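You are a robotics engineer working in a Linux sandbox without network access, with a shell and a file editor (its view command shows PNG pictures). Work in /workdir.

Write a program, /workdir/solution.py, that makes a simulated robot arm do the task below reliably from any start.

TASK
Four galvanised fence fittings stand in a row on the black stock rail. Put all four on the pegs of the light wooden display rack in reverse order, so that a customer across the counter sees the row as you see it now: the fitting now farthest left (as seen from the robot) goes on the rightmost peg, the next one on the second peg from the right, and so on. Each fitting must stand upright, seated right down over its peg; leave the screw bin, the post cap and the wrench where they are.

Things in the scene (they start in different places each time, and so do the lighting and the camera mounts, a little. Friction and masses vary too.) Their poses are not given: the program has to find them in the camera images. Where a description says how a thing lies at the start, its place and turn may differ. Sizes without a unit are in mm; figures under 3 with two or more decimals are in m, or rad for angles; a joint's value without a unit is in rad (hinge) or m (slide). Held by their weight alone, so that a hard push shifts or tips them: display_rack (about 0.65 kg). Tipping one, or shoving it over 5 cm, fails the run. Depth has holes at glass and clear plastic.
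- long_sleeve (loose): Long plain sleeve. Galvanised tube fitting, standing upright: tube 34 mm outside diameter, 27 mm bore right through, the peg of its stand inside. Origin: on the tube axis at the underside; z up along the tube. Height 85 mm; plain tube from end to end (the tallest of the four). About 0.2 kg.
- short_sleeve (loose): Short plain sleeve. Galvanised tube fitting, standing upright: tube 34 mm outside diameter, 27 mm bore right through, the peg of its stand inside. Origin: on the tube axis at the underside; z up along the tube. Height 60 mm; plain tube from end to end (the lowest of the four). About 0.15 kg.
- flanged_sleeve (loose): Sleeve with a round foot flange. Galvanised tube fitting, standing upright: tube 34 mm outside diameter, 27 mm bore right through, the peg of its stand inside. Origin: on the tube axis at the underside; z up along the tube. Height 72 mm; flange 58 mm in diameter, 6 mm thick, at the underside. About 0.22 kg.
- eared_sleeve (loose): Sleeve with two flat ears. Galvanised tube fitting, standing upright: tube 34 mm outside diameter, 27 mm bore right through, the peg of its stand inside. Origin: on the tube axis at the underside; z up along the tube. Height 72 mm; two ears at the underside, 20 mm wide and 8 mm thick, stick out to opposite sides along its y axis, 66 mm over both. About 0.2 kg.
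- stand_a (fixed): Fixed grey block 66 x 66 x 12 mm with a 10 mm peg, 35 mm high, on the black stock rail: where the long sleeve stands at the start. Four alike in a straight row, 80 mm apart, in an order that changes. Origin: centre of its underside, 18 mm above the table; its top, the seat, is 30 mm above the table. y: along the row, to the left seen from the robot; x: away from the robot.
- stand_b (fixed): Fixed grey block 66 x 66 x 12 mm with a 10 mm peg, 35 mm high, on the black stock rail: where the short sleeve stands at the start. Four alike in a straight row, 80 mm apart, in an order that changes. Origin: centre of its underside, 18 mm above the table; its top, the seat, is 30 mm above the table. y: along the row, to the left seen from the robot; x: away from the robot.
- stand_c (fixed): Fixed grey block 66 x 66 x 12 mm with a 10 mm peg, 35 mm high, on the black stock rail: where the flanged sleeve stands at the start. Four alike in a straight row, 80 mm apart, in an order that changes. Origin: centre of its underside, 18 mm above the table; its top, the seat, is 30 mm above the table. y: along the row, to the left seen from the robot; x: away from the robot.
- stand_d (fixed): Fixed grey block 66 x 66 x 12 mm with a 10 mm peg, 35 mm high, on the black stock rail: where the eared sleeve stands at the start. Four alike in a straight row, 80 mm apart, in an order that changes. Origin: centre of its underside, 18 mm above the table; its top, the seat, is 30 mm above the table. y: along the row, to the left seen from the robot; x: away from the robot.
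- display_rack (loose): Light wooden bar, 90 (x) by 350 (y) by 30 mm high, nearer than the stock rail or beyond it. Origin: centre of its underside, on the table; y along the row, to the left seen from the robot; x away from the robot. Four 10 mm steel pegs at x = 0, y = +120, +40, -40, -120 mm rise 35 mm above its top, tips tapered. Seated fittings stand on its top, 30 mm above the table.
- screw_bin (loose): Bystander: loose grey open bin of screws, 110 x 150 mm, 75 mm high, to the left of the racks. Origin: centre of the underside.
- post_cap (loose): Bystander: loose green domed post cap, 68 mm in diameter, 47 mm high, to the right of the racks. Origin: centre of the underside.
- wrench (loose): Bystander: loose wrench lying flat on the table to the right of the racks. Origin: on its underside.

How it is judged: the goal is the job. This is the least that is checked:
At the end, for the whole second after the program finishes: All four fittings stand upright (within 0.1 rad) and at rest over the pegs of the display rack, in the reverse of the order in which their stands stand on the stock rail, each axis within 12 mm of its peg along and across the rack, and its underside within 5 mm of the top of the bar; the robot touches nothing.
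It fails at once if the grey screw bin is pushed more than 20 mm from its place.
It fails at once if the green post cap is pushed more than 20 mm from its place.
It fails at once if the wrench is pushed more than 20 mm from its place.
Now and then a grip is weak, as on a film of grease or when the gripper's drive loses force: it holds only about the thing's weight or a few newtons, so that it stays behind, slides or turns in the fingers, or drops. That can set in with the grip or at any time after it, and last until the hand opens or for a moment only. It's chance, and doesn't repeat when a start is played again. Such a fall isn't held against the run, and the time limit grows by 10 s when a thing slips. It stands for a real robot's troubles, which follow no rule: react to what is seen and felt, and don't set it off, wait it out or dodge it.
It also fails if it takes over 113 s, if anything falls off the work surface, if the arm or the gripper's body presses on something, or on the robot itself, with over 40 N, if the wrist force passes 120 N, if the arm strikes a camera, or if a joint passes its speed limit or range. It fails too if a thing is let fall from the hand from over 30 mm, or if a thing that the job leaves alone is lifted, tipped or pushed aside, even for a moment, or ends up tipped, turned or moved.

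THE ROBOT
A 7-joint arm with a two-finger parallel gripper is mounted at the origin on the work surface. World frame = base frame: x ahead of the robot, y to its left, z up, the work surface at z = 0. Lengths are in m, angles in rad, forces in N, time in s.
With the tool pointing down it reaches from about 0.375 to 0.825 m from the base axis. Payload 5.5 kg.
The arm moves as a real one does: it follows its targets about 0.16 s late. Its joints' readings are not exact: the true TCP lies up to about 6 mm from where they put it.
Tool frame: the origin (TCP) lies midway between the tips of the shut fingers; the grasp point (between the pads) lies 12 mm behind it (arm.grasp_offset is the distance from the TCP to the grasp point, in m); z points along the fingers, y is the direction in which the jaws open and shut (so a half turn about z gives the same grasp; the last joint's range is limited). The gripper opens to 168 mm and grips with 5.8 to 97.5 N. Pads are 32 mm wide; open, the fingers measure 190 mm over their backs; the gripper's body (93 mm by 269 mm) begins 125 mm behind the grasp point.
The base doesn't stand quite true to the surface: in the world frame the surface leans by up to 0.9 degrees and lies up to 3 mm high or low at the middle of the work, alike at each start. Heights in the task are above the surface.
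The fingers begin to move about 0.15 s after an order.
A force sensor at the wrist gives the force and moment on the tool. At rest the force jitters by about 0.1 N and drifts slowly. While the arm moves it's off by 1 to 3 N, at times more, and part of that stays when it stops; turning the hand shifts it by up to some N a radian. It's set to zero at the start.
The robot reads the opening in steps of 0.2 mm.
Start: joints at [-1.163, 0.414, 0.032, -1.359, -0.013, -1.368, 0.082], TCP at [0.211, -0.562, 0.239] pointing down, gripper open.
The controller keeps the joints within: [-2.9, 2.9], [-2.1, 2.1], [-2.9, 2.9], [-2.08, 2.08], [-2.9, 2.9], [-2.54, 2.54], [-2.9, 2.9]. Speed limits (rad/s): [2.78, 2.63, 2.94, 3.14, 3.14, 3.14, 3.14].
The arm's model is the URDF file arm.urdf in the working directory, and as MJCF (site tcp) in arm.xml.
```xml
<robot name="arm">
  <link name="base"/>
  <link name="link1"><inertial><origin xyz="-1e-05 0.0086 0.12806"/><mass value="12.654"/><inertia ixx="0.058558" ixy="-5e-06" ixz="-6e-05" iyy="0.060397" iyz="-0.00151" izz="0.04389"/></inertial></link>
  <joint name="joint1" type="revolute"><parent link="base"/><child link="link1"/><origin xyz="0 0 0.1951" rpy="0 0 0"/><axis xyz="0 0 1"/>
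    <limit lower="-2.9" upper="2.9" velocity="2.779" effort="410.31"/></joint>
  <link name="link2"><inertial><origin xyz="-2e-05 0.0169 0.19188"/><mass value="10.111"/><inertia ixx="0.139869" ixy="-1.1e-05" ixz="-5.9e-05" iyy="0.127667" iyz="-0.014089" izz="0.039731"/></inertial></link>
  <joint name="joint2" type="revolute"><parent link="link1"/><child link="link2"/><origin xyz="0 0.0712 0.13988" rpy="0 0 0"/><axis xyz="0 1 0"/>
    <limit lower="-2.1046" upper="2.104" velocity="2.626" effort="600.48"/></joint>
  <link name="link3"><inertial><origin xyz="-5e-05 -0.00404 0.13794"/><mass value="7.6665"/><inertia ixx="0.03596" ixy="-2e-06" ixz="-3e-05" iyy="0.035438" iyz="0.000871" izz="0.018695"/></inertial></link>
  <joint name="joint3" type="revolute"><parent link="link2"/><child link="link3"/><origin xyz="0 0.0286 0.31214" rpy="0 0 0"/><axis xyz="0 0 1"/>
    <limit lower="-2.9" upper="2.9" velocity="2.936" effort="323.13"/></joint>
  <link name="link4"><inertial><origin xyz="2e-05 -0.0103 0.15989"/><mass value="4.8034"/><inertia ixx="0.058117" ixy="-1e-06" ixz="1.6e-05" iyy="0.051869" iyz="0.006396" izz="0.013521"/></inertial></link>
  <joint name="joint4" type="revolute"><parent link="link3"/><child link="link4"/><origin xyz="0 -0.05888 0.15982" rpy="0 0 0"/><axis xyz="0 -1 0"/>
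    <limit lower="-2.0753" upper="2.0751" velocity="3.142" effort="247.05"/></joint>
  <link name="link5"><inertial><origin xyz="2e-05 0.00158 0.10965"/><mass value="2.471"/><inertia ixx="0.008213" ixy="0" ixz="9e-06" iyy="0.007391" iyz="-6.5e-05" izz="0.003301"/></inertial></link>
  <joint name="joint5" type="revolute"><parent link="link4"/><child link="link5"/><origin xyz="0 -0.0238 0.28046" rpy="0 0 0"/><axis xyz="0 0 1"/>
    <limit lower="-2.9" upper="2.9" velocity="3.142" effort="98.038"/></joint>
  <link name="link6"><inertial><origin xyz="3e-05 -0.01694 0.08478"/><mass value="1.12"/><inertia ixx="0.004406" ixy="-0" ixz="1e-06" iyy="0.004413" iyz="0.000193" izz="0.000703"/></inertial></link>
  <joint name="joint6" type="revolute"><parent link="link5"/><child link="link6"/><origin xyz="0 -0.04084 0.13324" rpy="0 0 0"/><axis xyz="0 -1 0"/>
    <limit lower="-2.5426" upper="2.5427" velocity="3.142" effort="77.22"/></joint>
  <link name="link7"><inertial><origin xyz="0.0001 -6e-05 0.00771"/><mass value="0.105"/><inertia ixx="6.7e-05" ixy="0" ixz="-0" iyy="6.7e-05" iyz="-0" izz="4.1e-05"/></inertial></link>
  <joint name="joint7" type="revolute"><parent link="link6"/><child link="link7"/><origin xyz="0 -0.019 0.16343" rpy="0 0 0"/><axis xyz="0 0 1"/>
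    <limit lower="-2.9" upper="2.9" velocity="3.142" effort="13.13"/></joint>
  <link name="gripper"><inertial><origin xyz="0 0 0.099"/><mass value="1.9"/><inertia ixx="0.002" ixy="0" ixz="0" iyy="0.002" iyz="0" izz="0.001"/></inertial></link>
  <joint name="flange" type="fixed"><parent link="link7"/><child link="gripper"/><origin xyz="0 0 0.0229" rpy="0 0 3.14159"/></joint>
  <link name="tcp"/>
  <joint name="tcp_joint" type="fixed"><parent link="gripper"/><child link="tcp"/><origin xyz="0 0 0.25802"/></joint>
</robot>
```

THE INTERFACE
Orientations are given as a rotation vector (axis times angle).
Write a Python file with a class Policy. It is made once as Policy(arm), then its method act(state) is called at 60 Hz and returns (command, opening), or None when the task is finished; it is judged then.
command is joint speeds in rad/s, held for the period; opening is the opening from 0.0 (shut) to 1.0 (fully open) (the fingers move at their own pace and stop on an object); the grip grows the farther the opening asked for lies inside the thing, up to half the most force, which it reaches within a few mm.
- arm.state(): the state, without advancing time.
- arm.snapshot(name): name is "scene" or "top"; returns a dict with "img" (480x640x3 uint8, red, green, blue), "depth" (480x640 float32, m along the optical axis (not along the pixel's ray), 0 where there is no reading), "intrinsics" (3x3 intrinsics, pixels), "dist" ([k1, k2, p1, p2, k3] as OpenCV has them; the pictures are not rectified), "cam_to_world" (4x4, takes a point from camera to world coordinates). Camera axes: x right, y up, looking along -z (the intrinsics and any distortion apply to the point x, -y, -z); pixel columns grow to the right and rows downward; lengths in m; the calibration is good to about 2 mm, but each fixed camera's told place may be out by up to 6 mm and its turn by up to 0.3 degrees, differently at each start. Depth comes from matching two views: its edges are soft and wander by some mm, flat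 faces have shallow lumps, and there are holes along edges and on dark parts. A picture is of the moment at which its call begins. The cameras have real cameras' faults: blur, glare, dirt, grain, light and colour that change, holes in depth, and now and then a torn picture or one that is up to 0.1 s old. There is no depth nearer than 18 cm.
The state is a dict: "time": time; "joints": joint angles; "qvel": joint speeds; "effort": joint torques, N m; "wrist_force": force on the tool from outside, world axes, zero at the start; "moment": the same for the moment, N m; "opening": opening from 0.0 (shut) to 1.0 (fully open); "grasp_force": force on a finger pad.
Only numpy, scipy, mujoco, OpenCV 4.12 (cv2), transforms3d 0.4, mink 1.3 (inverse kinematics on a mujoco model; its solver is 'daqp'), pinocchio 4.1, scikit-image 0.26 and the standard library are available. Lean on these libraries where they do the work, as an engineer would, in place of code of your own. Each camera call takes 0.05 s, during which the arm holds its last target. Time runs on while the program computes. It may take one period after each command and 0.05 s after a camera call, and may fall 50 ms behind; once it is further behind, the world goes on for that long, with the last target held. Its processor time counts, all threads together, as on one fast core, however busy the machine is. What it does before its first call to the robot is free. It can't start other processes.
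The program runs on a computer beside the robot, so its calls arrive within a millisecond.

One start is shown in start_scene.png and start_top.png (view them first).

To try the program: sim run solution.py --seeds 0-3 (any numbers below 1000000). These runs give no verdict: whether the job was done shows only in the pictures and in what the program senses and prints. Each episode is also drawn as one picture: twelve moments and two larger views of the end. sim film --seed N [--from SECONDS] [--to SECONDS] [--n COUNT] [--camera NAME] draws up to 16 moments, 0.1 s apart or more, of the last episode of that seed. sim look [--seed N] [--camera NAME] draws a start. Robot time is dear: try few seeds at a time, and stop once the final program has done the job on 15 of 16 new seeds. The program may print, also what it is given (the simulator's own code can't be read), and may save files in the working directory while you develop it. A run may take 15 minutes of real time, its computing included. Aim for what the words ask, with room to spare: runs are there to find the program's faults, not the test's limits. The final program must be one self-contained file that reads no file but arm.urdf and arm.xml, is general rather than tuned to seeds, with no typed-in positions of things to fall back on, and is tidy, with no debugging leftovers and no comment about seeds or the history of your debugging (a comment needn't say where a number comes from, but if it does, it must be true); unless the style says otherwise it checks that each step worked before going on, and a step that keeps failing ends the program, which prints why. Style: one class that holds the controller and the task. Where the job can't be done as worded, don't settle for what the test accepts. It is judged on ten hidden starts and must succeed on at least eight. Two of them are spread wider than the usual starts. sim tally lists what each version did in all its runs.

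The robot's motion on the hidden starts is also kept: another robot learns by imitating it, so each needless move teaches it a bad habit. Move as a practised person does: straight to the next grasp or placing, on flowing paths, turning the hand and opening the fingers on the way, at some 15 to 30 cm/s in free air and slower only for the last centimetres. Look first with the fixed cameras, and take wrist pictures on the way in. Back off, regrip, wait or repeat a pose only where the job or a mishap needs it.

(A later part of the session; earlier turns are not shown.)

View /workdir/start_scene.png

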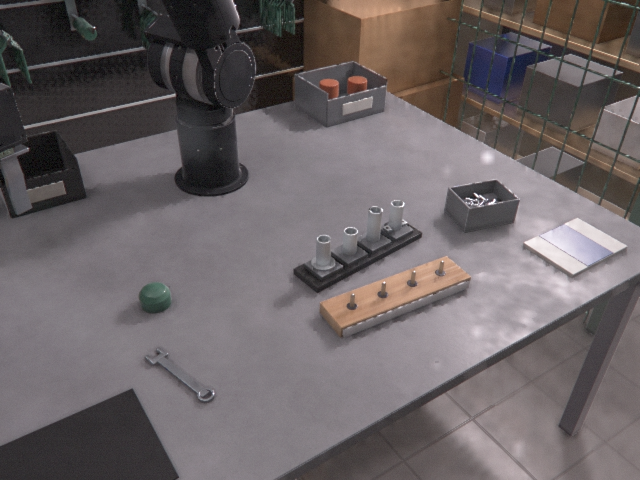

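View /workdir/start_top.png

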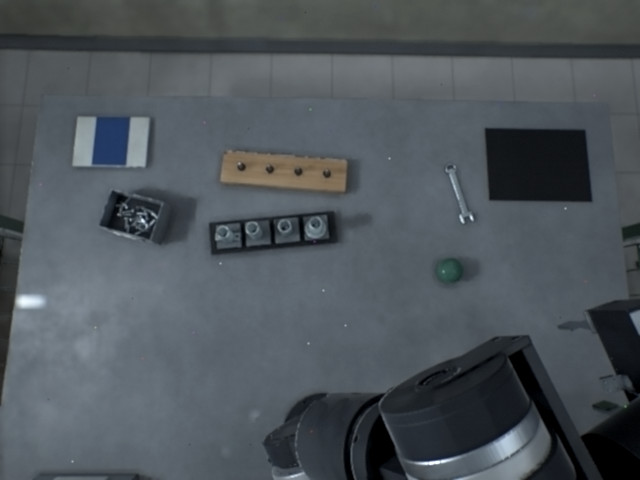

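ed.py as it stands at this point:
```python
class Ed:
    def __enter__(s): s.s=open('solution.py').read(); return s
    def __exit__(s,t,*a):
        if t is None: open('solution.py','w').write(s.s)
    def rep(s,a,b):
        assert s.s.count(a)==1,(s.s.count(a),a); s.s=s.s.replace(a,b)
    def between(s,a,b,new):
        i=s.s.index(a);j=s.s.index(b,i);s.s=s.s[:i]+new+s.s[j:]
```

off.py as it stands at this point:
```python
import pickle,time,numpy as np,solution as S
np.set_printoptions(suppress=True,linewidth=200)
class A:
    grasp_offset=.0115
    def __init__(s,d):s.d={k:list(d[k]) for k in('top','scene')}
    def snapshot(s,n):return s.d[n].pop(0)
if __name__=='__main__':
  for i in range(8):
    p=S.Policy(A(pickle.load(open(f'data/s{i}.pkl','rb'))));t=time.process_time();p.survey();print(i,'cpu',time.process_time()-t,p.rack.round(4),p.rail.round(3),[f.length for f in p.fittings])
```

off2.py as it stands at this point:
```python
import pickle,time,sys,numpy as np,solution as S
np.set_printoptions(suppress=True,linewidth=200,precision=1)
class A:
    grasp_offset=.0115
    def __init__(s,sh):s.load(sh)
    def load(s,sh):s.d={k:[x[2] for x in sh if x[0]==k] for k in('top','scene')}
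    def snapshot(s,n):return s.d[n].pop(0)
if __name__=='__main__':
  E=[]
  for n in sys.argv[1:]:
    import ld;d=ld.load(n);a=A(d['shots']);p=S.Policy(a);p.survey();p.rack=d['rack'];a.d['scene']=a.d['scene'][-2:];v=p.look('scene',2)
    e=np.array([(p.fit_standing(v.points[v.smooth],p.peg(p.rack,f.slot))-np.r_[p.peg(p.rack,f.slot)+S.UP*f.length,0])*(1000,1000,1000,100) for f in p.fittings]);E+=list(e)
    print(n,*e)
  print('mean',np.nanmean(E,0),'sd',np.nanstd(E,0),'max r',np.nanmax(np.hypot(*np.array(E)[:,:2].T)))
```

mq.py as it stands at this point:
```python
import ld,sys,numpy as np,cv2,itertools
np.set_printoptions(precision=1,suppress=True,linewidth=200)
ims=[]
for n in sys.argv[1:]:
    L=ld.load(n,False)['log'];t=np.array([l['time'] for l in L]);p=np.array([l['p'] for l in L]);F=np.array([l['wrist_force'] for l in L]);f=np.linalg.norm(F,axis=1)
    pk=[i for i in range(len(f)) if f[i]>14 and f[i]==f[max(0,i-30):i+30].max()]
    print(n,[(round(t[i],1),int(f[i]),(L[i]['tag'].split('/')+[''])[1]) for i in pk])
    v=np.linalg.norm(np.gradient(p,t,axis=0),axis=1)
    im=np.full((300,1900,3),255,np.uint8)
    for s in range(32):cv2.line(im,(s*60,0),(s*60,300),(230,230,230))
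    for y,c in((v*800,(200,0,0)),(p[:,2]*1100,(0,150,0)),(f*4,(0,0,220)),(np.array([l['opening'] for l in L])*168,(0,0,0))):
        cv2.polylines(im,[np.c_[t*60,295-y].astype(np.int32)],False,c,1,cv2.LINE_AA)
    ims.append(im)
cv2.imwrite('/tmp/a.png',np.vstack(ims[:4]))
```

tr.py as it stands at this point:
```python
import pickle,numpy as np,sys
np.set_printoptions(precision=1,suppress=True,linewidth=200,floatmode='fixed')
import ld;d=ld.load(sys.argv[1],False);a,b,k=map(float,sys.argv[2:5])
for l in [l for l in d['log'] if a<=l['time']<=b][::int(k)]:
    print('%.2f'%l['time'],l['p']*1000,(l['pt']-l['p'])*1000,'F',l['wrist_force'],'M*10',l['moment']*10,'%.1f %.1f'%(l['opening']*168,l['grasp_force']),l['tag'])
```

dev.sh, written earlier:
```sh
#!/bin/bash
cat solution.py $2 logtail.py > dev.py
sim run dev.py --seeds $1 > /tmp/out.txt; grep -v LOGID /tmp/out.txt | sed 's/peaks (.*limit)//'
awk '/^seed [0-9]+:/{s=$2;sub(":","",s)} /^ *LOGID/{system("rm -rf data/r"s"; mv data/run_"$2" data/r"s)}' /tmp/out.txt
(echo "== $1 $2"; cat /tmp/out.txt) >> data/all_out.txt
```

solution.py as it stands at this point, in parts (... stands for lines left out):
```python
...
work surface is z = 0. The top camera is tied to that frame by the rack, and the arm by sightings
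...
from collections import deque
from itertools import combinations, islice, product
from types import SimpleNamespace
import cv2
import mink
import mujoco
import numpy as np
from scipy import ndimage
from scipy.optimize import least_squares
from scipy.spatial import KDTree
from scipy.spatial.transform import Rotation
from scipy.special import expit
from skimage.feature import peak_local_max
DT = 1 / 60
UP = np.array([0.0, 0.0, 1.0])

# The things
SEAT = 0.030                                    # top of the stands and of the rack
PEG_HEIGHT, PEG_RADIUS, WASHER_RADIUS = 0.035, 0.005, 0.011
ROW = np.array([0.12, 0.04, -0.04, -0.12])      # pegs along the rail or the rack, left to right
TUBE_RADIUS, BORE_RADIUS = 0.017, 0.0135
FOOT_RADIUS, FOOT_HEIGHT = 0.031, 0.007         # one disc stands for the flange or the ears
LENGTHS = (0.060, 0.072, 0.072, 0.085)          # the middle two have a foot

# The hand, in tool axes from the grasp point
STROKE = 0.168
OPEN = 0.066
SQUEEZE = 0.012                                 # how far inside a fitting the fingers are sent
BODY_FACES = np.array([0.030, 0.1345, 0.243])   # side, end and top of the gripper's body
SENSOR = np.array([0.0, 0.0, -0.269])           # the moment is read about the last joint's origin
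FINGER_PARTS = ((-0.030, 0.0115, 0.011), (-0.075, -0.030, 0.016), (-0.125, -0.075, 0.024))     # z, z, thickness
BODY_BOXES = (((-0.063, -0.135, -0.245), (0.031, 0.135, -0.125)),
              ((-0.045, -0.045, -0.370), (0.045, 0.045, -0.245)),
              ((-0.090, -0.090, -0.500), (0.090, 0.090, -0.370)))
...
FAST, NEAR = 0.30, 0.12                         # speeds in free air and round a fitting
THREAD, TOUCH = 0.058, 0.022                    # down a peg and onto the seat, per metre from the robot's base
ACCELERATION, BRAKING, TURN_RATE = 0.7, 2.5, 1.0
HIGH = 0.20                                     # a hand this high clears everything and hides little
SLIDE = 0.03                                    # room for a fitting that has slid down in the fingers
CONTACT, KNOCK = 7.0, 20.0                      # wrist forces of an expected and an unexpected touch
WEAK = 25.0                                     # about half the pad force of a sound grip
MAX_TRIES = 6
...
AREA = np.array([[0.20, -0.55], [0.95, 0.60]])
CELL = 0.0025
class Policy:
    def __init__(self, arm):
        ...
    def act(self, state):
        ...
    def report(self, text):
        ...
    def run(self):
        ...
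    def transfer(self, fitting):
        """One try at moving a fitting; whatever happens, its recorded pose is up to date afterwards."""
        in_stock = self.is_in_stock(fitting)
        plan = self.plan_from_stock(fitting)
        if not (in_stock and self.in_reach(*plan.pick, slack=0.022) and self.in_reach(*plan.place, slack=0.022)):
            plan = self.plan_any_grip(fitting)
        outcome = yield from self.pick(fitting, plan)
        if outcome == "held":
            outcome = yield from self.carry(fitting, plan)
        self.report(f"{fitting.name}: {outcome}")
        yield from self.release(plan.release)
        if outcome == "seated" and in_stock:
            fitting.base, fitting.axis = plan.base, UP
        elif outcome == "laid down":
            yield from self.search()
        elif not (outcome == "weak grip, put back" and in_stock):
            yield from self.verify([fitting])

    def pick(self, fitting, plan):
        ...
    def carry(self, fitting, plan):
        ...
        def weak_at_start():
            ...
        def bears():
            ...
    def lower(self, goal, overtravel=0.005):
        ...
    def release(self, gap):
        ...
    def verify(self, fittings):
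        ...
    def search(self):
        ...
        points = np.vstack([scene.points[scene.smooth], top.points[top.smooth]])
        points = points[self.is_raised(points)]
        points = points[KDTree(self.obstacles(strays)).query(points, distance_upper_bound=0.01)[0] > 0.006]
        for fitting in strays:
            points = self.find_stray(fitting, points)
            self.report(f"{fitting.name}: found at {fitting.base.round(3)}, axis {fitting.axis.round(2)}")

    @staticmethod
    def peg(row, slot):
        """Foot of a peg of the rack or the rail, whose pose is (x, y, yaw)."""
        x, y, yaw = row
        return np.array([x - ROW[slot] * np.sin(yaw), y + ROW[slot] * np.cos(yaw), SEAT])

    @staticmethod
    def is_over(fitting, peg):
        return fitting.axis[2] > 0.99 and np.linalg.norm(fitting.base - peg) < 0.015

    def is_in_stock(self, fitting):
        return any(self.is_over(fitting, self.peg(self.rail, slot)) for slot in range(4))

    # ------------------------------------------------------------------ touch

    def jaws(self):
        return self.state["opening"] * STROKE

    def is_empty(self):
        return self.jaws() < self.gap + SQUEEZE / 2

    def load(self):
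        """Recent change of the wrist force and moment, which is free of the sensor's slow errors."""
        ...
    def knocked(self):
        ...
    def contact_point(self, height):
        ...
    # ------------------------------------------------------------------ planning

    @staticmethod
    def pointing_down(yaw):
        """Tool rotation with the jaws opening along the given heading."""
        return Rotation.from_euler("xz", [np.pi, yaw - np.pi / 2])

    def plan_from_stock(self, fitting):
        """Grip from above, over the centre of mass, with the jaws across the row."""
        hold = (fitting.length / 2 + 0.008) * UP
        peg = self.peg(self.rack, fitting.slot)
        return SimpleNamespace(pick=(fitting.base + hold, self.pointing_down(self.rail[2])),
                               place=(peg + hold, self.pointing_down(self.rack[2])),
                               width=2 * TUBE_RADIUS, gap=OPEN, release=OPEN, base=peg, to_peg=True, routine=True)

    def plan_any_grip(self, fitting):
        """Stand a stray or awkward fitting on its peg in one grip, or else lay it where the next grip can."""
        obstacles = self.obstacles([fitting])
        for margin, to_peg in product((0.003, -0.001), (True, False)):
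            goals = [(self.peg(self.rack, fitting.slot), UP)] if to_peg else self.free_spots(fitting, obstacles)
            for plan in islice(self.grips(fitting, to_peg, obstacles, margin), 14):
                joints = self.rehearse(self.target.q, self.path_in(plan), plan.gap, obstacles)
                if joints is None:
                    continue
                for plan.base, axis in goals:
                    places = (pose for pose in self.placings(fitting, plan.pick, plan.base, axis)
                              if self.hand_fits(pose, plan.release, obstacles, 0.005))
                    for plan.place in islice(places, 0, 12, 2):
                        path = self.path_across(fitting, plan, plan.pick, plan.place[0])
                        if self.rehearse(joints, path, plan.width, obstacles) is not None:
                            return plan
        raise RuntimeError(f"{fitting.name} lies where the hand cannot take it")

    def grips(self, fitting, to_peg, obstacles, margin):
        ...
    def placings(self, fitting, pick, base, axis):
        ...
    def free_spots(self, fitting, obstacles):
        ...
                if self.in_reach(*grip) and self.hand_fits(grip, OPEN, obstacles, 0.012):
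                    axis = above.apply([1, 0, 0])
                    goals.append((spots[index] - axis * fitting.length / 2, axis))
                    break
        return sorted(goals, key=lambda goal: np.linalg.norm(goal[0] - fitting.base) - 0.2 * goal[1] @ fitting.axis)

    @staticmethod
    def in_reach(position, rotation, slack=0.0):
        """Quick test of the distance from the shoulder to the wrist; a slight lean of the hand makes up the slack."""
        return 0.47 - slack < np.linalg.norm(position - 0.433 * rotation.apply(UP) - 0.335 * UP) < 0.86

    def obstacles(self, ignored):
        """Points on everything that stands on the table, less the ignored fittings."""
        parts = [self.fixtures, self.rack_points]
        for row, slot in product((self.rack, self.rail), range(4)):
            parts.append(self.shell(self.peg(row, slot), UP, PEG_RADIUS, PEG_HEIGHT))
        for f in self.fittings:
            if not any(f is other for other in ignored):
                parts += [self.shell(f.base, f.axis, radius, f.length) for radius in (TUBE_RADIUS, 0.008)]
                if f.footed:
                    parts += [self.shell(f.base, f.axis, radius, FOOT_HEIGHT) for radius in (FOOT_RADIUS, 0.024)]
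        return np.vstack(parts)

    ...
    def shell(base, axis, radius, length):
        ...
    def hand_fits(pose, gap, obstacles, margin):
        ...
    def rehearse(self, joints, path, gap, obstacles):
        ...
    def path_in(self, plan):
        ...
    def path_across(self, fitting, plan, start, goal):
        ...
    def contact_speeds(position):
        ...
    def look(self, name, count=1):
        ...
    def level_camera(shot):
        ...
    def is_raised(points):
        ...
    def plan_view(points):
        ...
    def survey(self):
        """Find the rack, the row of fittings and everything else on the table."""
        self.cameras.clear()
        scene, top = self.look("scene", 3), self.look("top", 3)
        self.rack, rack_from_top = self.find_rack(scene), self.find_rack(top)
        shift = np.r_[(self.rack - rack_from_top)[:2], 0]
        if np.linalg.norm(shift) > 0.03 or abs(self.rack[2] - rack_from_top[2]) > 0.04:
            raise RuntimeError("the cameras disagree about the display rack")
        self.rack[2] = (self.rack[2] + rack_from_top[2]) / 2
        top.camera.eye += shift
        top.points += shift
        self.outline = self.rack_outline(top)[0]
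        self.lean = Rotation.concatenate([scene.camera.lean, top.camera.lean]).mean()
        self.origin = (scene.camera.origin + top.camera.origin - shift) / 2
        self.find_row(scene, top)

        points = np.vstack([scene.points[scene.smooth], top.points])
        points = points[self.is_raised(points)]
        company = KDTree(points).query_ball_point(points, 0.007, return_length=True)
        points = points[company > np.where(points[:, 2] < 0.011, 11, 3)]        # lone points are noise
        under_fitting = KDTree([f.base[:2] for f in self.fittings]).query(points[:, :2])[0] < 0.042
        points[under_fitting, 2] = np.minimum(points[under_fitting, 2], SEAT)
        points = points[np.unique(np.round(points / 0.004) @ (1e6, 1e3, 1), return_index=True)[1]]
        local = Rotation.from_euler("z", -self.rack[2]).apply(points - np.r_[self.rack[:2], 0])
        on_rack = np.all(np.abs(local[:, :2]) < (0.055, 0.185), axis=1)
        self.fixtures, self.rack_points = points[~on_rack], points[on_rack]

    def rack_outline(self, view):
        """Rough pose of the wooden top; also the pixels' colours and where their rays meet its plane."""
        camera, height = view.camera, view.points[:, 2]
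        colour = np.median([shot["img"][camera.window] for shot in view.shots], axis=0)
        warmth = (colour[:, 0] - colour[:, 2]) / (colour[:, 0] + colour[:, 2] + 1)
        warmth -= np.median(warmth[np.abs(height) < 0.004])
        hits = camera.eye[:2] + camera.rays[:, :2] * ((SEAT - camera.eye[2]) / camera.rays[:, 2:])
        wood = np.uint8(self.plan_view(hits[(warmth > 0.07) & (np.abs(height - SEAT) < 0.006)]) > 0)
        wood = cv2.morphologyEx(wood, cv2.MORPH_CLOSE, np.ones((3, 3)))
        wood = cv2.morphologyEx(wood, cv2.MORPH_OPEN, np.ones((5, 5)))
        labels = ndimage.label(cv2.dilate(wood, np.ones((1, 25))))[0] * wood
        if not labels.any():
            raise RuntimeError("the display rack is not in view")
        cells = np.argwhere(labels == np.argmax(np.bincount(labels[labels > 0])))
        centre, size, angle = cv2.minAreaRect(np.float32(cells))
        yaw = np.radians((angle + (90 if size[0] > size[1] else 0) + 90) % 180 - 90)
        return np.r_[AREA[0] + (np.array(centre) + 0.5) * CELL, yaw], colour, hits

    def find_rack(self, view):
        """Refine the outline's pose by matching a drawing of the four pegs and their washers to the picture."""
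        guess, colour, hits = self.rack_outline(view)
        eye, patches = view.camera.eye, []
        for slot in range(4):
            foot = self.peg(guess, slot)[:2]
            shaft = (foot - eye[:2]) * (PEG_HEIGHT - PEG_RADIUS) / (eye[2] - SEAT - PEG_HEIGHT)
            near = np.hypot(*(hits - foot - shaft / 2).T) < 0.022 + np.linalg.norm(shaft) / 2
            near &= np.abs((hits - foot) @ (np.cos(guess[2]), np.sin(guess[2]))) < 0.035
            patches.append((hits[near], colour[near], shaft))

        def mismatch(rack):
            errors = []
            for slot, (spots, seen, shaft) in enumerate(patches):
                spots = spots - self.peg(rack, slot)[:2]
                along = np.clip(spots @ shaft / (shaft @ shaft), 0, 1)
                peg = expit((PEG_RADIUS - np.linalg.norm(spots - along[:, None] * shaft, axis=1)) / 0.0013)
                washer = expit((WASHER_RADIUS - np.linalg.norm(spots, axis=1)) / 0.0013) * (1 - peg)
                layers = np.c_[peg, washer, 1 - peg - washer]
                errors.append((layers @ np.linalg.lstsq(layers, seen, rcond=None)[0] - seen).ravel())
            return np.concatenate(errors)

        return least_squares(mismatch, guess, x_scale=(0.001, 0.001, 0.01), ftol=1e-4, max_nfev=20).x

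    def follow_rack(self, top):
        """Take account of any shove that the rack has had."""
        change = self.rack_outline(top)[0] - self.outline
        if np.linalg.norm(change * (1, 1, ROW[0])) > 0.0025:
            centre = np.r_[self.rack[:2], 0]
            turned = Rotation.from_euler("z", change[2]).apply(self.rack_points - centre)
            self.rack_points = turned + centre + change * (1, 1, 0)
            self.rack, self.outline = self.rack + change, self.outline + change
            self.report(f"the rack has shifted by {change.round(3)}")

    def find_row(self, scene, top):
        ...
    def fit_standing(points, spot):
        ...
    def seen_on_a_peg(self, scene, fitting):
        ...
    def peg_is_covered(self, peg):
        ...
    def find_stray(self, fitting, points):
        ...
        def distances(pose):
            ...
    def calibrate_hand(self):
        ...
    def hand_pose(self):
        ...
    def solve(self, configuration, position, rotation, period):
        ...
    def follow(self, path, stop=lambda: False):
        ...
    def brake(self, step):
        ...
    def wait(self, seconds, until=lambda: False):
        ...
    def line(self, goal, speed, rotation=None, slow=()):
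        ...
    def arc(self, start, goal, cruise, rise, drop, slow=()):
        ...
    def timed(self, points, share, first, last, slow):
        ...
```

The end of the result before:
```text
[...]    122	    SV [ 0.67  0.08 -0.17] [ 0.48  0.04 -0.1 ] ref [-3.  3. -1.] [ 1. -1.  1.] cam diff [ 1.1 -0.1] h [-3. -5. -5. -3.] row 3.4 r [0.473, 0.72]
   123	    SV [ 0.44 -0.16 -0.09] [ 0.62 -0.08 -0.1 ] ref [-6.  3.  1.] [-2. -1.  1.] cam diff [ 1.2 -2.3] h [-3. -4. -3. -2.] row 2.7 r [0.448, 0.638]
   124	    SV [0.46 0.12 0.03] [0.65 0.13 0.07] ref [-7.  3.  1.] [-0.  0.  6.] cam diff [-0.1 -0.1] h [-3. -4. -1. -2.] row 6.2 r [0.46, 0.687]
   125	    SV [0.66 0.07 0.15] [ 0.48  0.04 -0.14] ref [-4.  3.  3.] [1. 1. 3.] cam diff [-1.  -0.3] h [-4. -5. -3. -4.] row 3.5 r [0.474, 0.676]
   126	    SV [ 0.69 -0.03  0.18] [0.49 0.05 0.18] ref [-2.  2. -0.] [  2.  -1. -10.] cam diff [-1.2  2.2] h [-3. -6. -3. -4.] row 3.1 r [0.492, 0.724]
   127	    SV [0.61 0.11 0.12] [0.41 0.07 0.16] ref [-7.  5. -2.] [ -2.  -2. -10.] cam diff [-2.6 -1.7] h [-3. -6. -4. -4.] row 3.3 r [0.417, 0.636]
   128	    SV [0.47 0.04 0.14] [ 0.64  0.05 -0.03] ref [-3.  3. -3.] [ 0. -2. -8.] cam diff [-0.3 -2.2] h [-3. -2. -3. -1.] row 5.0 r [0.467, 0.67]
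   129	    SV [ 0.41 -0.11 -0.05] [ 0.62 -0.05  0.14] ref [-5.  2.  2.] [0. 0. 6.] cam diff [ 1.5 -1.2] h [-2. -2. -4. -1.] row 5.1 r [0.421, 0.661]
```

```bash
cd /workdir; python - <<'E'
from ed import Ed
with Ed() as e:
    e.between("        plan = self.plan_from_stock(fitting)\n","        outcome = yield from self.pick","        plan = in_stock and self.plan_from_stock(fitting) or self.plan_any_grip(fitting)\n")
    e.between("    def plan_from_stock","    def plan_any_grip",'''    def from_above(self, position, yaw):
        """Hand pose pointing down, and the lean that it needs where the elbow can fold no further."""
        radius = np.hypot(*position[:2])
        lean = max(np.sqrt(REACH[0] ** 2 - (position[2] + WRIST - SHOULDER) ** 2) - radius, 0) / WRIST
        return (position, Rotation.from_rotvec(lean * np.cross(UP, position) / radius) * self.pointing_down(yaw)), lean

    def plan_from_stock(self, fitting):
        """Grip from above, over the centre of mass, jaws across the row; None if that would cant the tube too far."""
        hold = (fitting.length / 2 + 0.008) * UP
        peg = self.peg(self.rack, fitting.slot)
        pick, pick_lean = self.from_above(fitting.base + hold, self.rail[2])
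        place, place_lean = self.from_above(peg + hold, self.rack[2])
        if pick_lean > 0.045 or place_lean > 0.1:
            return None
        return SimpleNamespace(pick=pick, place=place, base=peg, width=2 * TUBE_RADIUS, gap=OPEN, release=OPEN,
                               to_peg=True, routine=True)

''')
    e.between("    def in_reach","    def obstacles",'''    def in_reach(position, rotation):
        return REACH[0] < np.linalg.norm(position - WRIST * rotation.apply(UP) - SHOULDER * UP) < REACH[1]

''')
    e.rep("# Motion\n",'''# The arm
SHOULDER, WRIST = 0.335, 0.433                  # height of joint 2; from joint 6 to the grasp point
REACH = (0.464, 0.86)                           # from the shoulder to the wrist

# Motion
''')
    e.rep("self.rack, rack_from_top = self.find_rack(scene), self.find_rack(top)","outline = self.rack_outline(top)\n        rack_from_top = self.fit_pegs(top, outline)\n        self.rack = self.fit_pegs(scene, self.match_rack(scene, rack_from_top))")
    e.rep("self.outline = self.rack_outline(top)[0]","self.outline = outline + shift")
    e.rep("self.rack_outline(top)[0] - self.outline","self.rack_outline(top) - self.outline")
    e.between("    def rack_outline","        warmth = (colour",'''    @staticmethod
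    def on_seat_plane(view):
        """Where each pixel's ray meets the plane of the rack's top, and the pixel's colour."""
        eye, rays = view.camera.eye, view.camera.rays
        return (eye[:2] + rays[:, :2] * ((SEAT - eye[2]) / rays[:, 2:]),
                np.median([shot["img"][view.camera.window] for shot in view.shots], axis=0))

    def rack_outline(self, view):
        """Rough pose of the rack: the largest wood-coloured patch at its height."""
        hits, colour = self.on_seat_plane(view)
        height = view.points[:, 2]
''')
    e.rep("        hits = camera.eye[:2] + camera.rays[:, :2] * ((SEAT - camera.eye[2]) / camera.rays[:, 2:])\n","")
    e.between("        return np.r_[AREA[0] + (np.array(centre)","        eye, patches",'''        return np.r_[AREA[0] + (np.array(centre) + 0.5) * CELL, yaw]

    def match_rack(self, view, guess):
        """Slide another camera's pose of the rack onto the patch of this view's points at the rack's height."""
        turn = Rotation.from_euler("z", guess[2])
        local = turn.inv().apply(view.points[np.abs(view.points[:, 2] - SEAT) < 0.004] - guess * (1, 1, 0))[:, :2]
        local = local[np.all(np.abs(local) < RACK_HALF + 0.025, axis=1)]
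        shifts = np.arange(-0.022, 0.023, 0.001)
        cover = expit((RACK_HALF - np.abs(local - shifts[:, None, None])) / 0.002).sum(axis=1)
        return guess + turn.apply(np.r_[shifts[cover.argmax(axis=0)], 0])

    def fit_pegs(self, view, guess):
        """Refine the rack's pose by matching a drawing of the four pegs and their washers to the picture."""
        hits, colour = self.on_seat_plane(view)
''')
    e.rep("TUBE_RADIUS, BORE_RADIUS = 0.017, 0.0135","RACK_HALF = np.array([0.045, 0.175])\nTUBE_RADIUS = 0.017")
    e.rep("< (0.055, 0.185), axis","< RACK_HALF + 0.01, axis")
E
OMP_NUM_THREADS=1 python off.py; for s in 103 127 110; do ./dev.sh $s; done; python off2.py 103 127 110; python mq.py 103 127 110
```

```text
0 cpu 0.41527359999999996 [0.6902 0.1421 0.0901] [ 0.492  0.079 -0.208] [0.085, 0.072, 0.06, 0.072]
1 cpu 0.4134841680000001 [ 0.4872  0.1205 -0.0365] [0.679 0.067 0.179] [0.06, 0.085, 0.072, 0.072]
2 cpu 0.408378565 [ 0.6395  0.0252 -0.1761] [ 0.434 -0.016 -0.172] [0.072, 0.085, 0.072, 0.06]
3 cpu 0.41732822199999986 [ 0.5012  0.0327 -0.1337] [0.696 0.053 0.022] [0.085, 0.072, 0.06, 0.072]
4 cpu 0.4051863010000001 [ 0.6214  0.0779 -0.1317] [ 0.437  0.094 -0.165] [0.072, 0.072, 0.06, 0.085]
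5 cpu 0.410752687 [ 0.4533 -0.0395 -0.1818] [ 0.625 -0.082 -0.076] [0.072, 0.072, 0.06, 0.085]
6 cpu 0.44067325700000026 [ 0.6767  0.0999 -0.0631] [ 0.466  0.072 -0.029] [0.085, 0.06, 0.072, 0.072]
7 cpu 0.420963934 [0.4898 0.0851 0.13  ] [ 0.675  0.082 -0.11 ] [0.06, 0.072, 0.085, 0.072]
seed 103: ran (30.39 s, 0.26 s of it while the program computed)
  : {'wrist_N': 37.59, 'joint_speed': 0.25}
  printed:
      8.4 s  fitting 4: seated
     14.8 s  fitting 1: seated
     21.3 s  fitting 3: seated
     27.6 s  fitting 2: seated
     29.0 s  all four fittings stand on the display rack
    hand [-2.   2.8 -8.6] [ 0.5 -0.8  0.2] [-1.3  0.6  1.1] [-0.7 -0.9 -0. ] [0.3 0.1 1. ]
seed 103 drawn, picture: /workdir/pics/film_58_103.png
1 run
seed 127: ran (28.3 s, 0.28 s of it while the program computed)
  : {'wrist_N': 31.02, 'joint_speed': 0.27}
  printed:
      8.1 s  fitting 4: seated
     14.2 s  fitting 1: seated
     19.9 s  fitting 3: seated
     25.6 s  fitting 2: seated
     26.9 s  all four fittings stand on the display rack
    hand [-6.5  2.2  6.7] [ 1.   0.4 -0.3] [ 0.2 -1.8 -0.5] [-1.6  0.1 -0.9] [-0.1  0.1  0.3]
seed 127 drawn, picture: /workdir/pics/film_59_127.png
1 run
seed 110: ran (30.31 s, 0.29 s of it while the program computed)
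  : {'wrist_N': 35.74, 'joint_speed': 0.31}
  printed:
      8.9 s  fitting 4: seated
     15.0 s  fitting 2: seated
     20.9 s  fitting 3: seated
     27.6 s  fitting 1: seated
     28.9 s  all four fittings stand on the display rack
    hand [-4.9  1.  -8.2] [-0.6 -0.   0.4] [-0.5 -1.6  0.9] [ 0.3 -0.1 -0.3] [ 0.9 -0.3 -3.1]
seed 110 drawn, picture: /workdir/pics/film_60_110.png
1 run
103 [-1.9 -2.8  0.3 91.1] [ 0.1 -1.2  0.9 91.2] [-0.6 -3.7  1.  83.3] [ 0.1 -0.3  0.6 92.1]
127 [ 0.6  1.5 -0.1 90.2] [ 1.8 -1.1 -1.5 88.4] [ 1.4 -0.5  0.6 80. ] [ 0.7 -0.1  0.7 85.3]
110 [-0.8  4.1 -0.8 86.6] [-3.4 -0.9  1.  81.4] [-1.8 -3.9 -2.2 87.2] [ 2.2  0.1  2.2 82.2]
mean [-0.1 -0.7  0.2 86.6] sd [1.6 2.1 1.2 4. ] max r 4.244952609954948
103 [(np.float64(8.4), 23, 'release'), (np.float64(14.9), 32, 'release'), (np.float64(21.4), 27, 'release'), (np.float64(27.7), 38, 'release')]
127 [(np.float64(8.1), 31, 'release'), (np.float64(14.2), 32, 'release'), (np.float64(19.9), 23, 'release'), (np.float64(22.7), 16, 'carry'), (np.float64(25.6), 27, 'release')]
110 [(np.float64(8.9), 36, 'release'), (np.float64(15.1), 35, 'release'), (np.float64(21.0), 36, 'release'), (np.float64(27.7), 36, 'release')]
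```

```bash
cd /workdir; echo "REACH=(0.49,0.86)" > t_near.py; cat > t_slide.py <<'E'

_P0=Policy
class Policy(_P0):
    """fault injection: relax the fingers for an instant in mid-carry"""
    n=0;at=None;k=-1
    def path_across(s,f,plan,start,goal):
        if plan.routine and f.tries==1: s.at=s.state['time']+.9;s.n+=1
        return super().path_across(f,plan,start,goal)
    def brake(s,step):
        if np.linalg.norm(step)>0: print('   stop at z',round(s.hand_pose()[0][2],3))
        yield from super().brake(step)
    def act(s,st):
        r=super().act(st)
        if s.at and r is not None:
            d=st['time']-s.at
            if -.6<d<0: r=(r[0],.031/STROKE)
            elif 0<=d<(3.5+s.n*.7)/60: r=(r[0],.037/STROKE)
        return r
E
./dev.sh 127 t_near.py; ./dev.sh 129 t_slide.py; ./dev.sh 20-22 t_drop.py
```

```text
seed 127: ran (33.62 s, 0.34 s of it while the program computed)
  : {'wrist_N': 39.04, 'joint_speed': 0.37}
  printed:
      8.9 s  fitting 4: seated
     16.4 s  fitting 1: seated
     23.7 s  fitting 3: seated
     31.0 s  fitting 2: seated
     32.2 s  all four fittings stand on the display rack
    hand [-4.5  2.5  5.7] [-0.5  0.1  0.3] [-0.  -2.1  0.7] [-1.5  0.8  0.6] [ 0.1 -0.3 -0.4]
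seed 127 drawn, picture: /workdir/pics/film_61_127.png
1 run
seed 129: ran (42.98 s, 0.41 s of it while the program computed)
  : {'wrist_N': 85.89, 'joint_speed': 0.33}
  printed:
       stop at z 0.111
      6.9 s  fitting 4: set down
       stop at z 0.106
     13.2 s  fitting 1: set down
       stop at z 0.17
     18.3 s  fitting 3: slipped out
     22.0 s  fitting 3: found at [ 0.529 -0.086  0.002], axis [0. 0. 1.]
       stop at z 0.101
     30.3 s  fitting 3: seated
       stop at z 0.069
     35.0 s  fitting 2: weak grip, put back
       stop at z 0.068
     40.2 s  fitting 2: seated
     41.6 s  all four fittings stand on the display rack
    hand [-2.  -1.2  0.2] [-0.7 -0.5  0.1] [-2.1 -0.6 -1. ] [ 0.5  0.7 -0.6] [-0.7  0.7 -0. ] [-0.8  0.4 -0.5]
seed 129 drawn, picture: /workdir/pics/film_62_129.png
1 run
seed 20: ran (105.95 s, 1.23 s of it while the program computed)
  : {'wrist_N': 48.44, 'joint_speed': 0.53}
  printed:
    DROP 6.1 0.072 [0.46  0.127 0.165]
      6.5 s  fitting 4: slipped out
     11.1 s  fitting 4: found at [0.413 0.165 0.048], axis [-0.93 -0.36 -0.02]
     21.7 s  fitting 4: laid down
     26.6 s  fitting 4: found at [0.398 0.317 0.018], axis [-0.65  0.76 -0.04]
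     37.9 s  fitting 4: seated
     43.1 s  fitting 1: weak grip, put back
     44.7 s  fitting 1: weak grip, put back
     49.5 s  fitting 1: seated
    DROP 52.8 0.06 [0.596 0.022 0.144]
     53.2 s  fitting 3: slipped out
     57.5 s  fitting 3: found at [0.528 0.11  0.018], axis [-0.79 -0.62 -0.06]
     67.2 s  fitting 3: laid down
     71.3 s  the rack has shifted by [-0.003  0.001 -0.003]
     71.3 s  fitting 3: found at [ 0.514 -0.127  0.015], axis [-0.26 -0.96  0.05]
     81.8 s  fitting 3: seated
    DROP 88.3 0.085 [0.472 0.063 0.164]
     88.7 s  fitting 2: slipped out
     92.9 s  fitting 2: found at [0.421 0.047 0.042], axis [0.07 0.7  0.71]
    103.2 s  fitting 2: seated
    104.5 s  all four fittings stand on the display rack
    hand [-0.7 -3.2  0.2] [-0.7  0.2 -0.1] [ 1.  -1.3 -1.2] [0.3 0.1 0.3] [ 0.1 -0.4 -0.5] [ 0.5  0.2 -0.2] [ 0.   0.1 -1.5]
seed 21: ran (28.18 s, 1.75 s of it while the program computed)
  : {'wrist_N': 57.2, 'joint_speed': 0.34}
  printed:
    DROP 5.7 0.072 [0.59  0.091 0.17 ]
      6.1 s  fitting 4: slipped out
     10.7 s  fitting 4: found at [0.608 0.207 0.017], axis [-0.48  0.88 -0.02]
     17.1 s  fitting 4: caught -2 mm above its seat
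     21.2 s  fitting 4: laid down
     25.9 s  fitting 4: found at [0.601 0.348 0.035], axis [-0.84 -0.53  0.04]
     25.9 s  giving up: fitting 4 lies where the hand cannot take it
    hand [1.1 2.5 4.6] [-0.4  0.3  1. ]
seed 22: ran (79.17 s, 1.08 s of it while the program computed)
  : {'wrist_N': 62.18, 'joint_speed': 0.45}
  printed:
    DROP 6.2 0.072 [ 0.641 -0.003  0.183]
      6.5 s  fitting 4: slipped out
     10.6 s  fitting 4: found at [0.541 0.035 0.004], axis [0. 0. 1.]
     18.9 s  fitting 4: seated
     27.2 s  fitting 2: seated
    DROP 31.2 0.085 [0.507 0.053 0.166]
     31.5 s  fitting 3: slipped out
     35.7 s  the rack has shifted by [-0.002  0.001  0.014]
     35.7 s  fitting 3: found at [0.62  0.055 0.016], axis [-1.   -0.05  0.02]
     45.0 s  fitting 3: laid down
     49.3 s  fitting 3: found at [ 0.642 -0.12   0.017], axis [-0.27 -0.96 -0.01]
     55.5 s  fitting 3: caught -20 mm above its seat
     60.0 s  fitting 3: set down
     65.4 s  the rack has shifted by [-0.007  0.003 -0.028]
     65.4 s  fitting 2: found at [0.45  0.021 0.047], axis [0. 0. 1.]
     65.4 s  fitting 3: found at [ 0.453 -0.025  0.029], axis [0. 0. 1.]
     72.2 s  fitting 3: caught 82 mm above its seat
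     73.8 s  fitting 3: caught 76 mm above its seat
     75.2 s  fitting 3: caught 79 mm above its seat
     76.5 s  fitting 3: caught 84 mm above its seat
     77.9 s  giving up: fitting 3 will not go down onto its seat
    hand [-6.6  2.2 -0.6] [-0.5  0.1  0.6] [-1.2  0.2 -1.2] [ 0.6  0.1 -0.3]
seed 20 drawn, picture: /workdir/pics/film_65_20.png
seed 21 drawn, picture: /workdir/pics/film_65_21.png
seed 22 drawn, picture: /workdir/pics/film_65_22.png
3 run
```

```bash
cd /workdir; python tr.py 21 16.1 17.6 4; echo; python tr.py 22 54.5 56 4; echo; python tr.py 22 71.2 72.3 4
```

View /workdir/pics/film_65_22.png

```text
16.10 [599.3 246.6  58.5] [ -2.7  -4.2 -14.1] F [-0.4 -0.0 -0.7] M*10 [ 3.3 -4.7  0.2] 46.1 0.0 transfer/pick/follow
16.17 [598.2 245.0  52.9] [ -2.2  -3.0 -10.8] F [-0.4  0.1 -1.0] M*10 [ 3.0 -4.7  0.3] 46.1 0.0 transfer/pick/follow
16.23 [597.6 243.9  48.5] [-2.1 -2.1 -8.8] F [-0.0  0.1 -0.9] M*10 [ 2.9 -4.7  0.2] 46.1 0.0 transfer/pick/follow
16.30 [597.1 243.1  45.1] [-2.1 -1.7 -7.8] F [ 0.2 -0.4 -0.7] M*10 [ 3.1 -4.7 -0.0] 46.1 0.0 transfer/pick/follow
16.37 [596.6 242.5  42.2] [-2.2 -1.4 -7.3] F [ 0.4 -0.1 -0.5] M*10 [ 3.2 -4.7  0.1] 46.1 0.0 transfer/pick/follow
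16.43 [596.0 242.0  39.5] [-2.2 -1.2 -7.0] F [-0.2 -0.4 -0.6] M*10 [ 3.2 -4.7  0.1] 46.1 0.0 transfer/pick/follow
16.50 [595.4 241.7  37.0] [-2.2 -1.1 -6.9] F [-0.5 -0.4 -0.2] M*10 [ 3.1 -4.7  0.3] 46.1 0.0 transfer/pick/follow
16.57 [594.8 241.3  34.5] [-2.1 -1.1 -6.8] F [-0.4 -0.4 -0.2] M*10 [ 3.1 -4.6  0.1] 46.1 0.0 transfer/pick/follow
16.63 [594.1 241.0  32.1] [-2.0 -1.1 -6.5] F [-0.2 -0.1 -0.0] M*10 [ 3.3 -4.6  0.1] 46.1 0.0 transfer/pick/follow
16.70 [593.5 240.7  29.6] [-1.7 -0.9 -5.6] F [-0.1 -0.5 -0.2] M*10 [ 3.2 -4.6  0.1] 46.1 0.0 transfer/pick/follow
16.77 [592.9 240.3  27.3] [-1.2 -0.6 -3.8] F [-0.4 -0.4 -0.4] M*10 [ 3.0 -4.7  0.2] 46.1 0.0 transfer/pick/follow
16.83 [592.3 240.0  25.5] [-0.6 -0.3 -2.1] F [-0.5 -0.0 -0.4] M*10 [ 3.2 -4.7  0.2] 46.1 0.0 transfer/pick/wait/follow
16.90 [592.1 239.8  24.5] [-0.4 -0.2 -1.1] F [1.3 1.4 6.1] M*10 [ 4.0 -2.7 -0.4] 46.1 3.6 transfer/pick/wait/follow
16.97 [591.9 239.7  24.5] [-0.2 -0.1 -1.1] F [-8.0 -2.3 14.9] M*10 [-9.6 29.2 -1.4] 45.2 7.3 transfer/pick/wait/follow
17.03 [588.4 237.8  25.1] [0.0 0.0 0.0] F [-34.3 -10.0  54.8] M*10 [-44.2 121.7  -6.2] 35.9 28.7 transfer/pick/wait/follow
17.10 [588.0 237.5  25.2] [0.0 0.0 0.0] F [-14.2   0.9  56.1] M*10 [-19.0  80.8  -7.3] 34.6 48.8 transfer/carry/follow
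17.17 [587.8 237.5  25.3] [0.2 0.1 0.3] F [-5.9  4.1 53.2] M*10 [-8.3 56.0 -6.6] 34.5 51.1 transfer/carry/follow
17.23 [587.8 237.5  25.5] [0.2 0.1 1.4] F [-3.6  4.5 38.6] M*10 [-1.2 36.3 -5.4] 34.5 47.4 transfer/carry/follow
17.30 [587.8 237.5  25.7] [0.2 0.0 3.9] F [-0.5  3.6 27.1] M*10 [ 1.4 18.4 -3.4] 34.3 45.9 transfer/carry/follow
17.37 [588.1 237.6  25.9] [-0.1 -0.1  7.9] F [ 1.9  2.4 10.4] M*10 [ 5.2 -2.1 -1.1] 34.1 47.5 transfer/carry/follow
17.43 [588.4 237.9  26.4] [-0.4 -0.4 13.2] F [ 5.7  2.8 -3.4] M*10 [ 12.1 -22.7   0.1] 34.0 48.7 transfer/carry/follow
17.50 [588.6 238.1  27.9] [-0.6 -0.6 18.3] F [ 4.6  2.3 -3.6] M*10 [  9.9 -17.5   0.1] 34.0 48.7 transfer/carry/follow
17.57 [588.0 237.9  31.8] [-0.0 -0.4 19.9] F [ 7.6  3.6 -4.3] M*10 [ 14.5 -26.5  -0.0] 34.0 48.7 transfer/carry/follow

54.50 [ 622.1 -187.3   24.5] [ 0.6 -0.4 -0.7] F [2.0 0.5 0.1] M*10 [-14.2   4.3  -0.8] 58.0 0.0 transfer/pick/wait/follow
54.57 [ 622.0 -187.2   23.8] [ 0.7 -0.5 -0.1] F [1.8 0.9 0.2] M*10 [-14.1   4.1  -0.7] 58.0 0.0 transfer/pick/wait/follow
54.63 [ 622.1 -187.2   23.7] [ 0.7 -0.5 -0.0] F [2.1 1.1 0.4] M*10 [-13.8   4.0  -0.9] 53.2 0.0 transfer/pick/wait/follow
54.70 [ 622.2 -187.3   23.8] [ 0.6 -0.4 -0.1] F [1.8 1.1 0.3] M*10 [-13.8   4.0  -0.9] 41.2 0.0 transfer/pick/wait/follow
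54.77 [ 622.5 -187.6   23.9] [ 0.3 -0.1 -0.2] F [ 0.8  1.9 -0.6] M*10 [-15.0   5.7   0.7] 32.5 48.5 transfer/pick/wait/follow
54.83 [ 622.7 -187.9   24.0] [ 0.0  0.2 -0.1] F [ 1.9  0.9 -1.4] M*10 [-17.1   5.3  -0.6] 32.5 48.5 transfer/carry/follow
54.90 [ 622.9 -188.1   24.1] [-0.1  0.4  0.5] F [ 1.9  0.7 -1.5] M*10 [-17.9   5.2  -0.7] 32.5 48.5 transfer/carry/follow
54.97 [ 623.0 -188.2   24.1] [-0.3  0.5  2.3] F [ 2.0  0.9 -1.8] M*10 [-18.4   5.4  -0.8] 32.5 48.5 transfer/carry/follow
55.03 [ 623.1 -188.3   24.2] [-0.4  0.6  5.7] F [ 1.9  0.9 -1.9] M*10 [-18.8   5.4  -0.8] 32.5 48.5 transfer/carry/follow
55.10 [ 623.2 -188.4   24.2] [-0.4  0.7 10.8] F [ 2.0  0.9 -2.1] M*10 [-19.0   5.5  -0.9] 32.5 48.5 transfer/carry/follow
55.17 [ 623.1 -188.4   25.2] [-0.3  0.7 16.4] F [ 2.7  0.7 -3.8] M*10 [-21.1   5.7  -1.5] 32.5 48.5 transfer/carry/follow
55.23 [ 622.4 -187.8   29.3] [ 0.3  0.0 20.5] F [ 1.8  1.3 -2.9] M*10 [-20.2   5.9  -0.5] 32.5 48.5 transfer/carry/follow
55.30 [ 622.3 -187.6   35.9] [ 0.4 -0.2 23.5] F [ 2.0  1.3 -3.4] M*10 [-20.1   5.8  -0.7] 32.5 48.5 transfer/carry/follow
55.37 [ 622.7 -187.8   44.7] [ 0.0  0.0 26.0] F [ 5.3  0.8 -1.9] M*10 [-18.5   2.0  -3.9] 32.5 36.5 transfer/carry/follow
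55.43 [ 623.1 -188.0   54.9] [-0.4  0.3 24.4] F [ -0.1  -2.2 -11.4] M*10 [-46.2  14.7   1.2] 32.3 48.5 transfer/carry/follow/brake/follow
55.60 [ 624.7 -189.0   78.6] [-1.9  1.3  1.4] F [2.2 0.6 0.5] M*10 [-17.3   4.5  -1.2] 32.3 48.8 transfer/carry/follow
55.67 [ 624.8 -189.1   81.7] [-2.1  1.3 -1.2] F [ 2.3  0.9 -0.1] M*10 [-17.9   4.7  -1.3] 32.3 48.8 transfer/carry/follow
55.73 [ 624.4 -188.7   82.0] [-1.7  1.0  0.0] F [ 2.0  0.9 -2.1] M*10 [-19.2   5.4  -1.1] 32.3 48.8 transfer/carry/follow
55.80 [ 624.0 -188.4   82.3] [-1.3  0.7  2.9] F [ 2.4  0.9 -2.1] M*10 [-19.1   5.2  -1.0] 32.3 48.8 transfer/carry/follow
55.87 [ 623.3 -188.0   82.6] [-0.6  0.2  7.2] F [ 2.2  0.9 -2.3] M*10 [-19.2   5.4  -1.2] 32.3 48.8 transfer/carry/follow
55.93 [ 622.5 -187.4   83.5] [ 0.2 -0.4 12.4] F [ 1.7  1.1 -3.2] M*10 [-20.0   5.8  -0.8] 32.3 48.8 transfer/carry/follow
56.00 [ 622.1 -187.1   86.5] [ 0.7 -0.7 16.0] F [ 2.0  1.0 -3.3] M*10 [-20.3   5.8  -0.6] 32.3 48.8 transfer/carry/follow

71.20 [452.7 -25.3 159.0] [-0.1  0.9 28.6] F [ 0.5 -0.9 -1.2] M*10 [ 0.0 -0.4 -0.1] 31.8 48.7 transfer/carry/follow
71.27 [453.3 -25.3 171.4] [-0.6  4.7 22.5] F [ 0.3 -0.4 -0.3] M*10 [-0.1 -0.3 -0.0] 31.8 48.7 transfer/carry/follow
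71.33 [454.0 -24.5 182.3] [-1.2 11.7 15.0] F [-0.3 -1.7 -0.1] M*10 [-1.1 -0.5 -0.0] 31.8 48.7 transfer/carry/follow
71.40 [454.4 -21.9 190.6] [-1.5 17.7  8.4] F [ 0.6 -1.7 -0.7] M*10 [-1.5 -0.5  0.1] 31.8 48.7 transfer/carry/follow
71.47 [454.5 -16.6 195.8] [-1.4 20.1  3.9] F [-0.5 -1.4 -1.1] M*10 [-1.0 -0.3  0.1] 31.8 48.7 transfer/carry/follow
71.53 [454.3  -9.3 198.6] [-1.1 19.4  1.3] F [-0.0 -0.7 -0.3] M*10 [-0.5 -0.3  0.0] 31.8 48.7 transfer/carry/follow
71.60 [454.1  -1.3 199.9] [-0.8 17.5  0.0] F [ 0.6 -0.2 -1.3] M*10 [ 0.5 -0.2  0.1] 31.8 48.7 transfer/carry/follow
71.67 [453.9   6.2 200.5] [-0.5 16.1 -0.8] F [ 0.0  0.7 -1.2] M*10 [ 0.5 -0.1 -0.2] 31.8 48.7 transfer/carry/follow
71.73 [453.9  13.0 200.9] [-0.4 15.4 -1.7] F [-0.7  0.1 -1.2] M*10 [ 0.6 -0.2  0.0] 31.8 48.7 transfer/carry/follow
71.80 [454.0  19.2 201.1] [-0.4 15.6 -3.2] F [-0.1  0.5 -1.1] M*10 [ 0.3 -0.4 -0.0] 31.8 48.7 transfer/carry/follow
71.87 [453.9  25.2 201.3] [-0.2 16.6 -5.8] F [ 0.6 -0.6 -0.7] M*10 [ 0.1 -0.5  0.1] 31.8 48.7 transfer/carry/follow
71.93 [453.5  31.4 201.2] [  0.3  17.5 -10.6] F [-0.2 -0.7 -1.7] M*10 [-0.1 -0.2  0.0] 31.8 48.7 transfer/carry/follow
72.00 [453.6  38.0 200.4] [  0.3  15.9 -17.8] F [-0.6 -1.1 -1.3] M*10 [-0.2  1.7 -0.1] 31.8 48.7 transfer/carry/follow
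72.07 [455.8  45.1 197.8] [ -1.9  10.7 -26.1] F [ 1.1 -0.1 -0.3] M*10 [ 0.8 -1.0  0.0] 31.8 48.7 transfer/carry/follow
72.13 [457.0  51.1 191.7] [ -3.0   4.9 -32.0] F [-0.1  1.2 -0.8] M*10 [ 1.7 -0.7 -0.1] 31.8 48.7 transfer/carry/follow
72.20 [457.1  54.9 182.5] [0.0 0.0 0.0] F [-3.0  9.2 30.5] M*10 [24.3  1.7 -0.2] 31.8 48.8 transfer/carry/wait/follow
```

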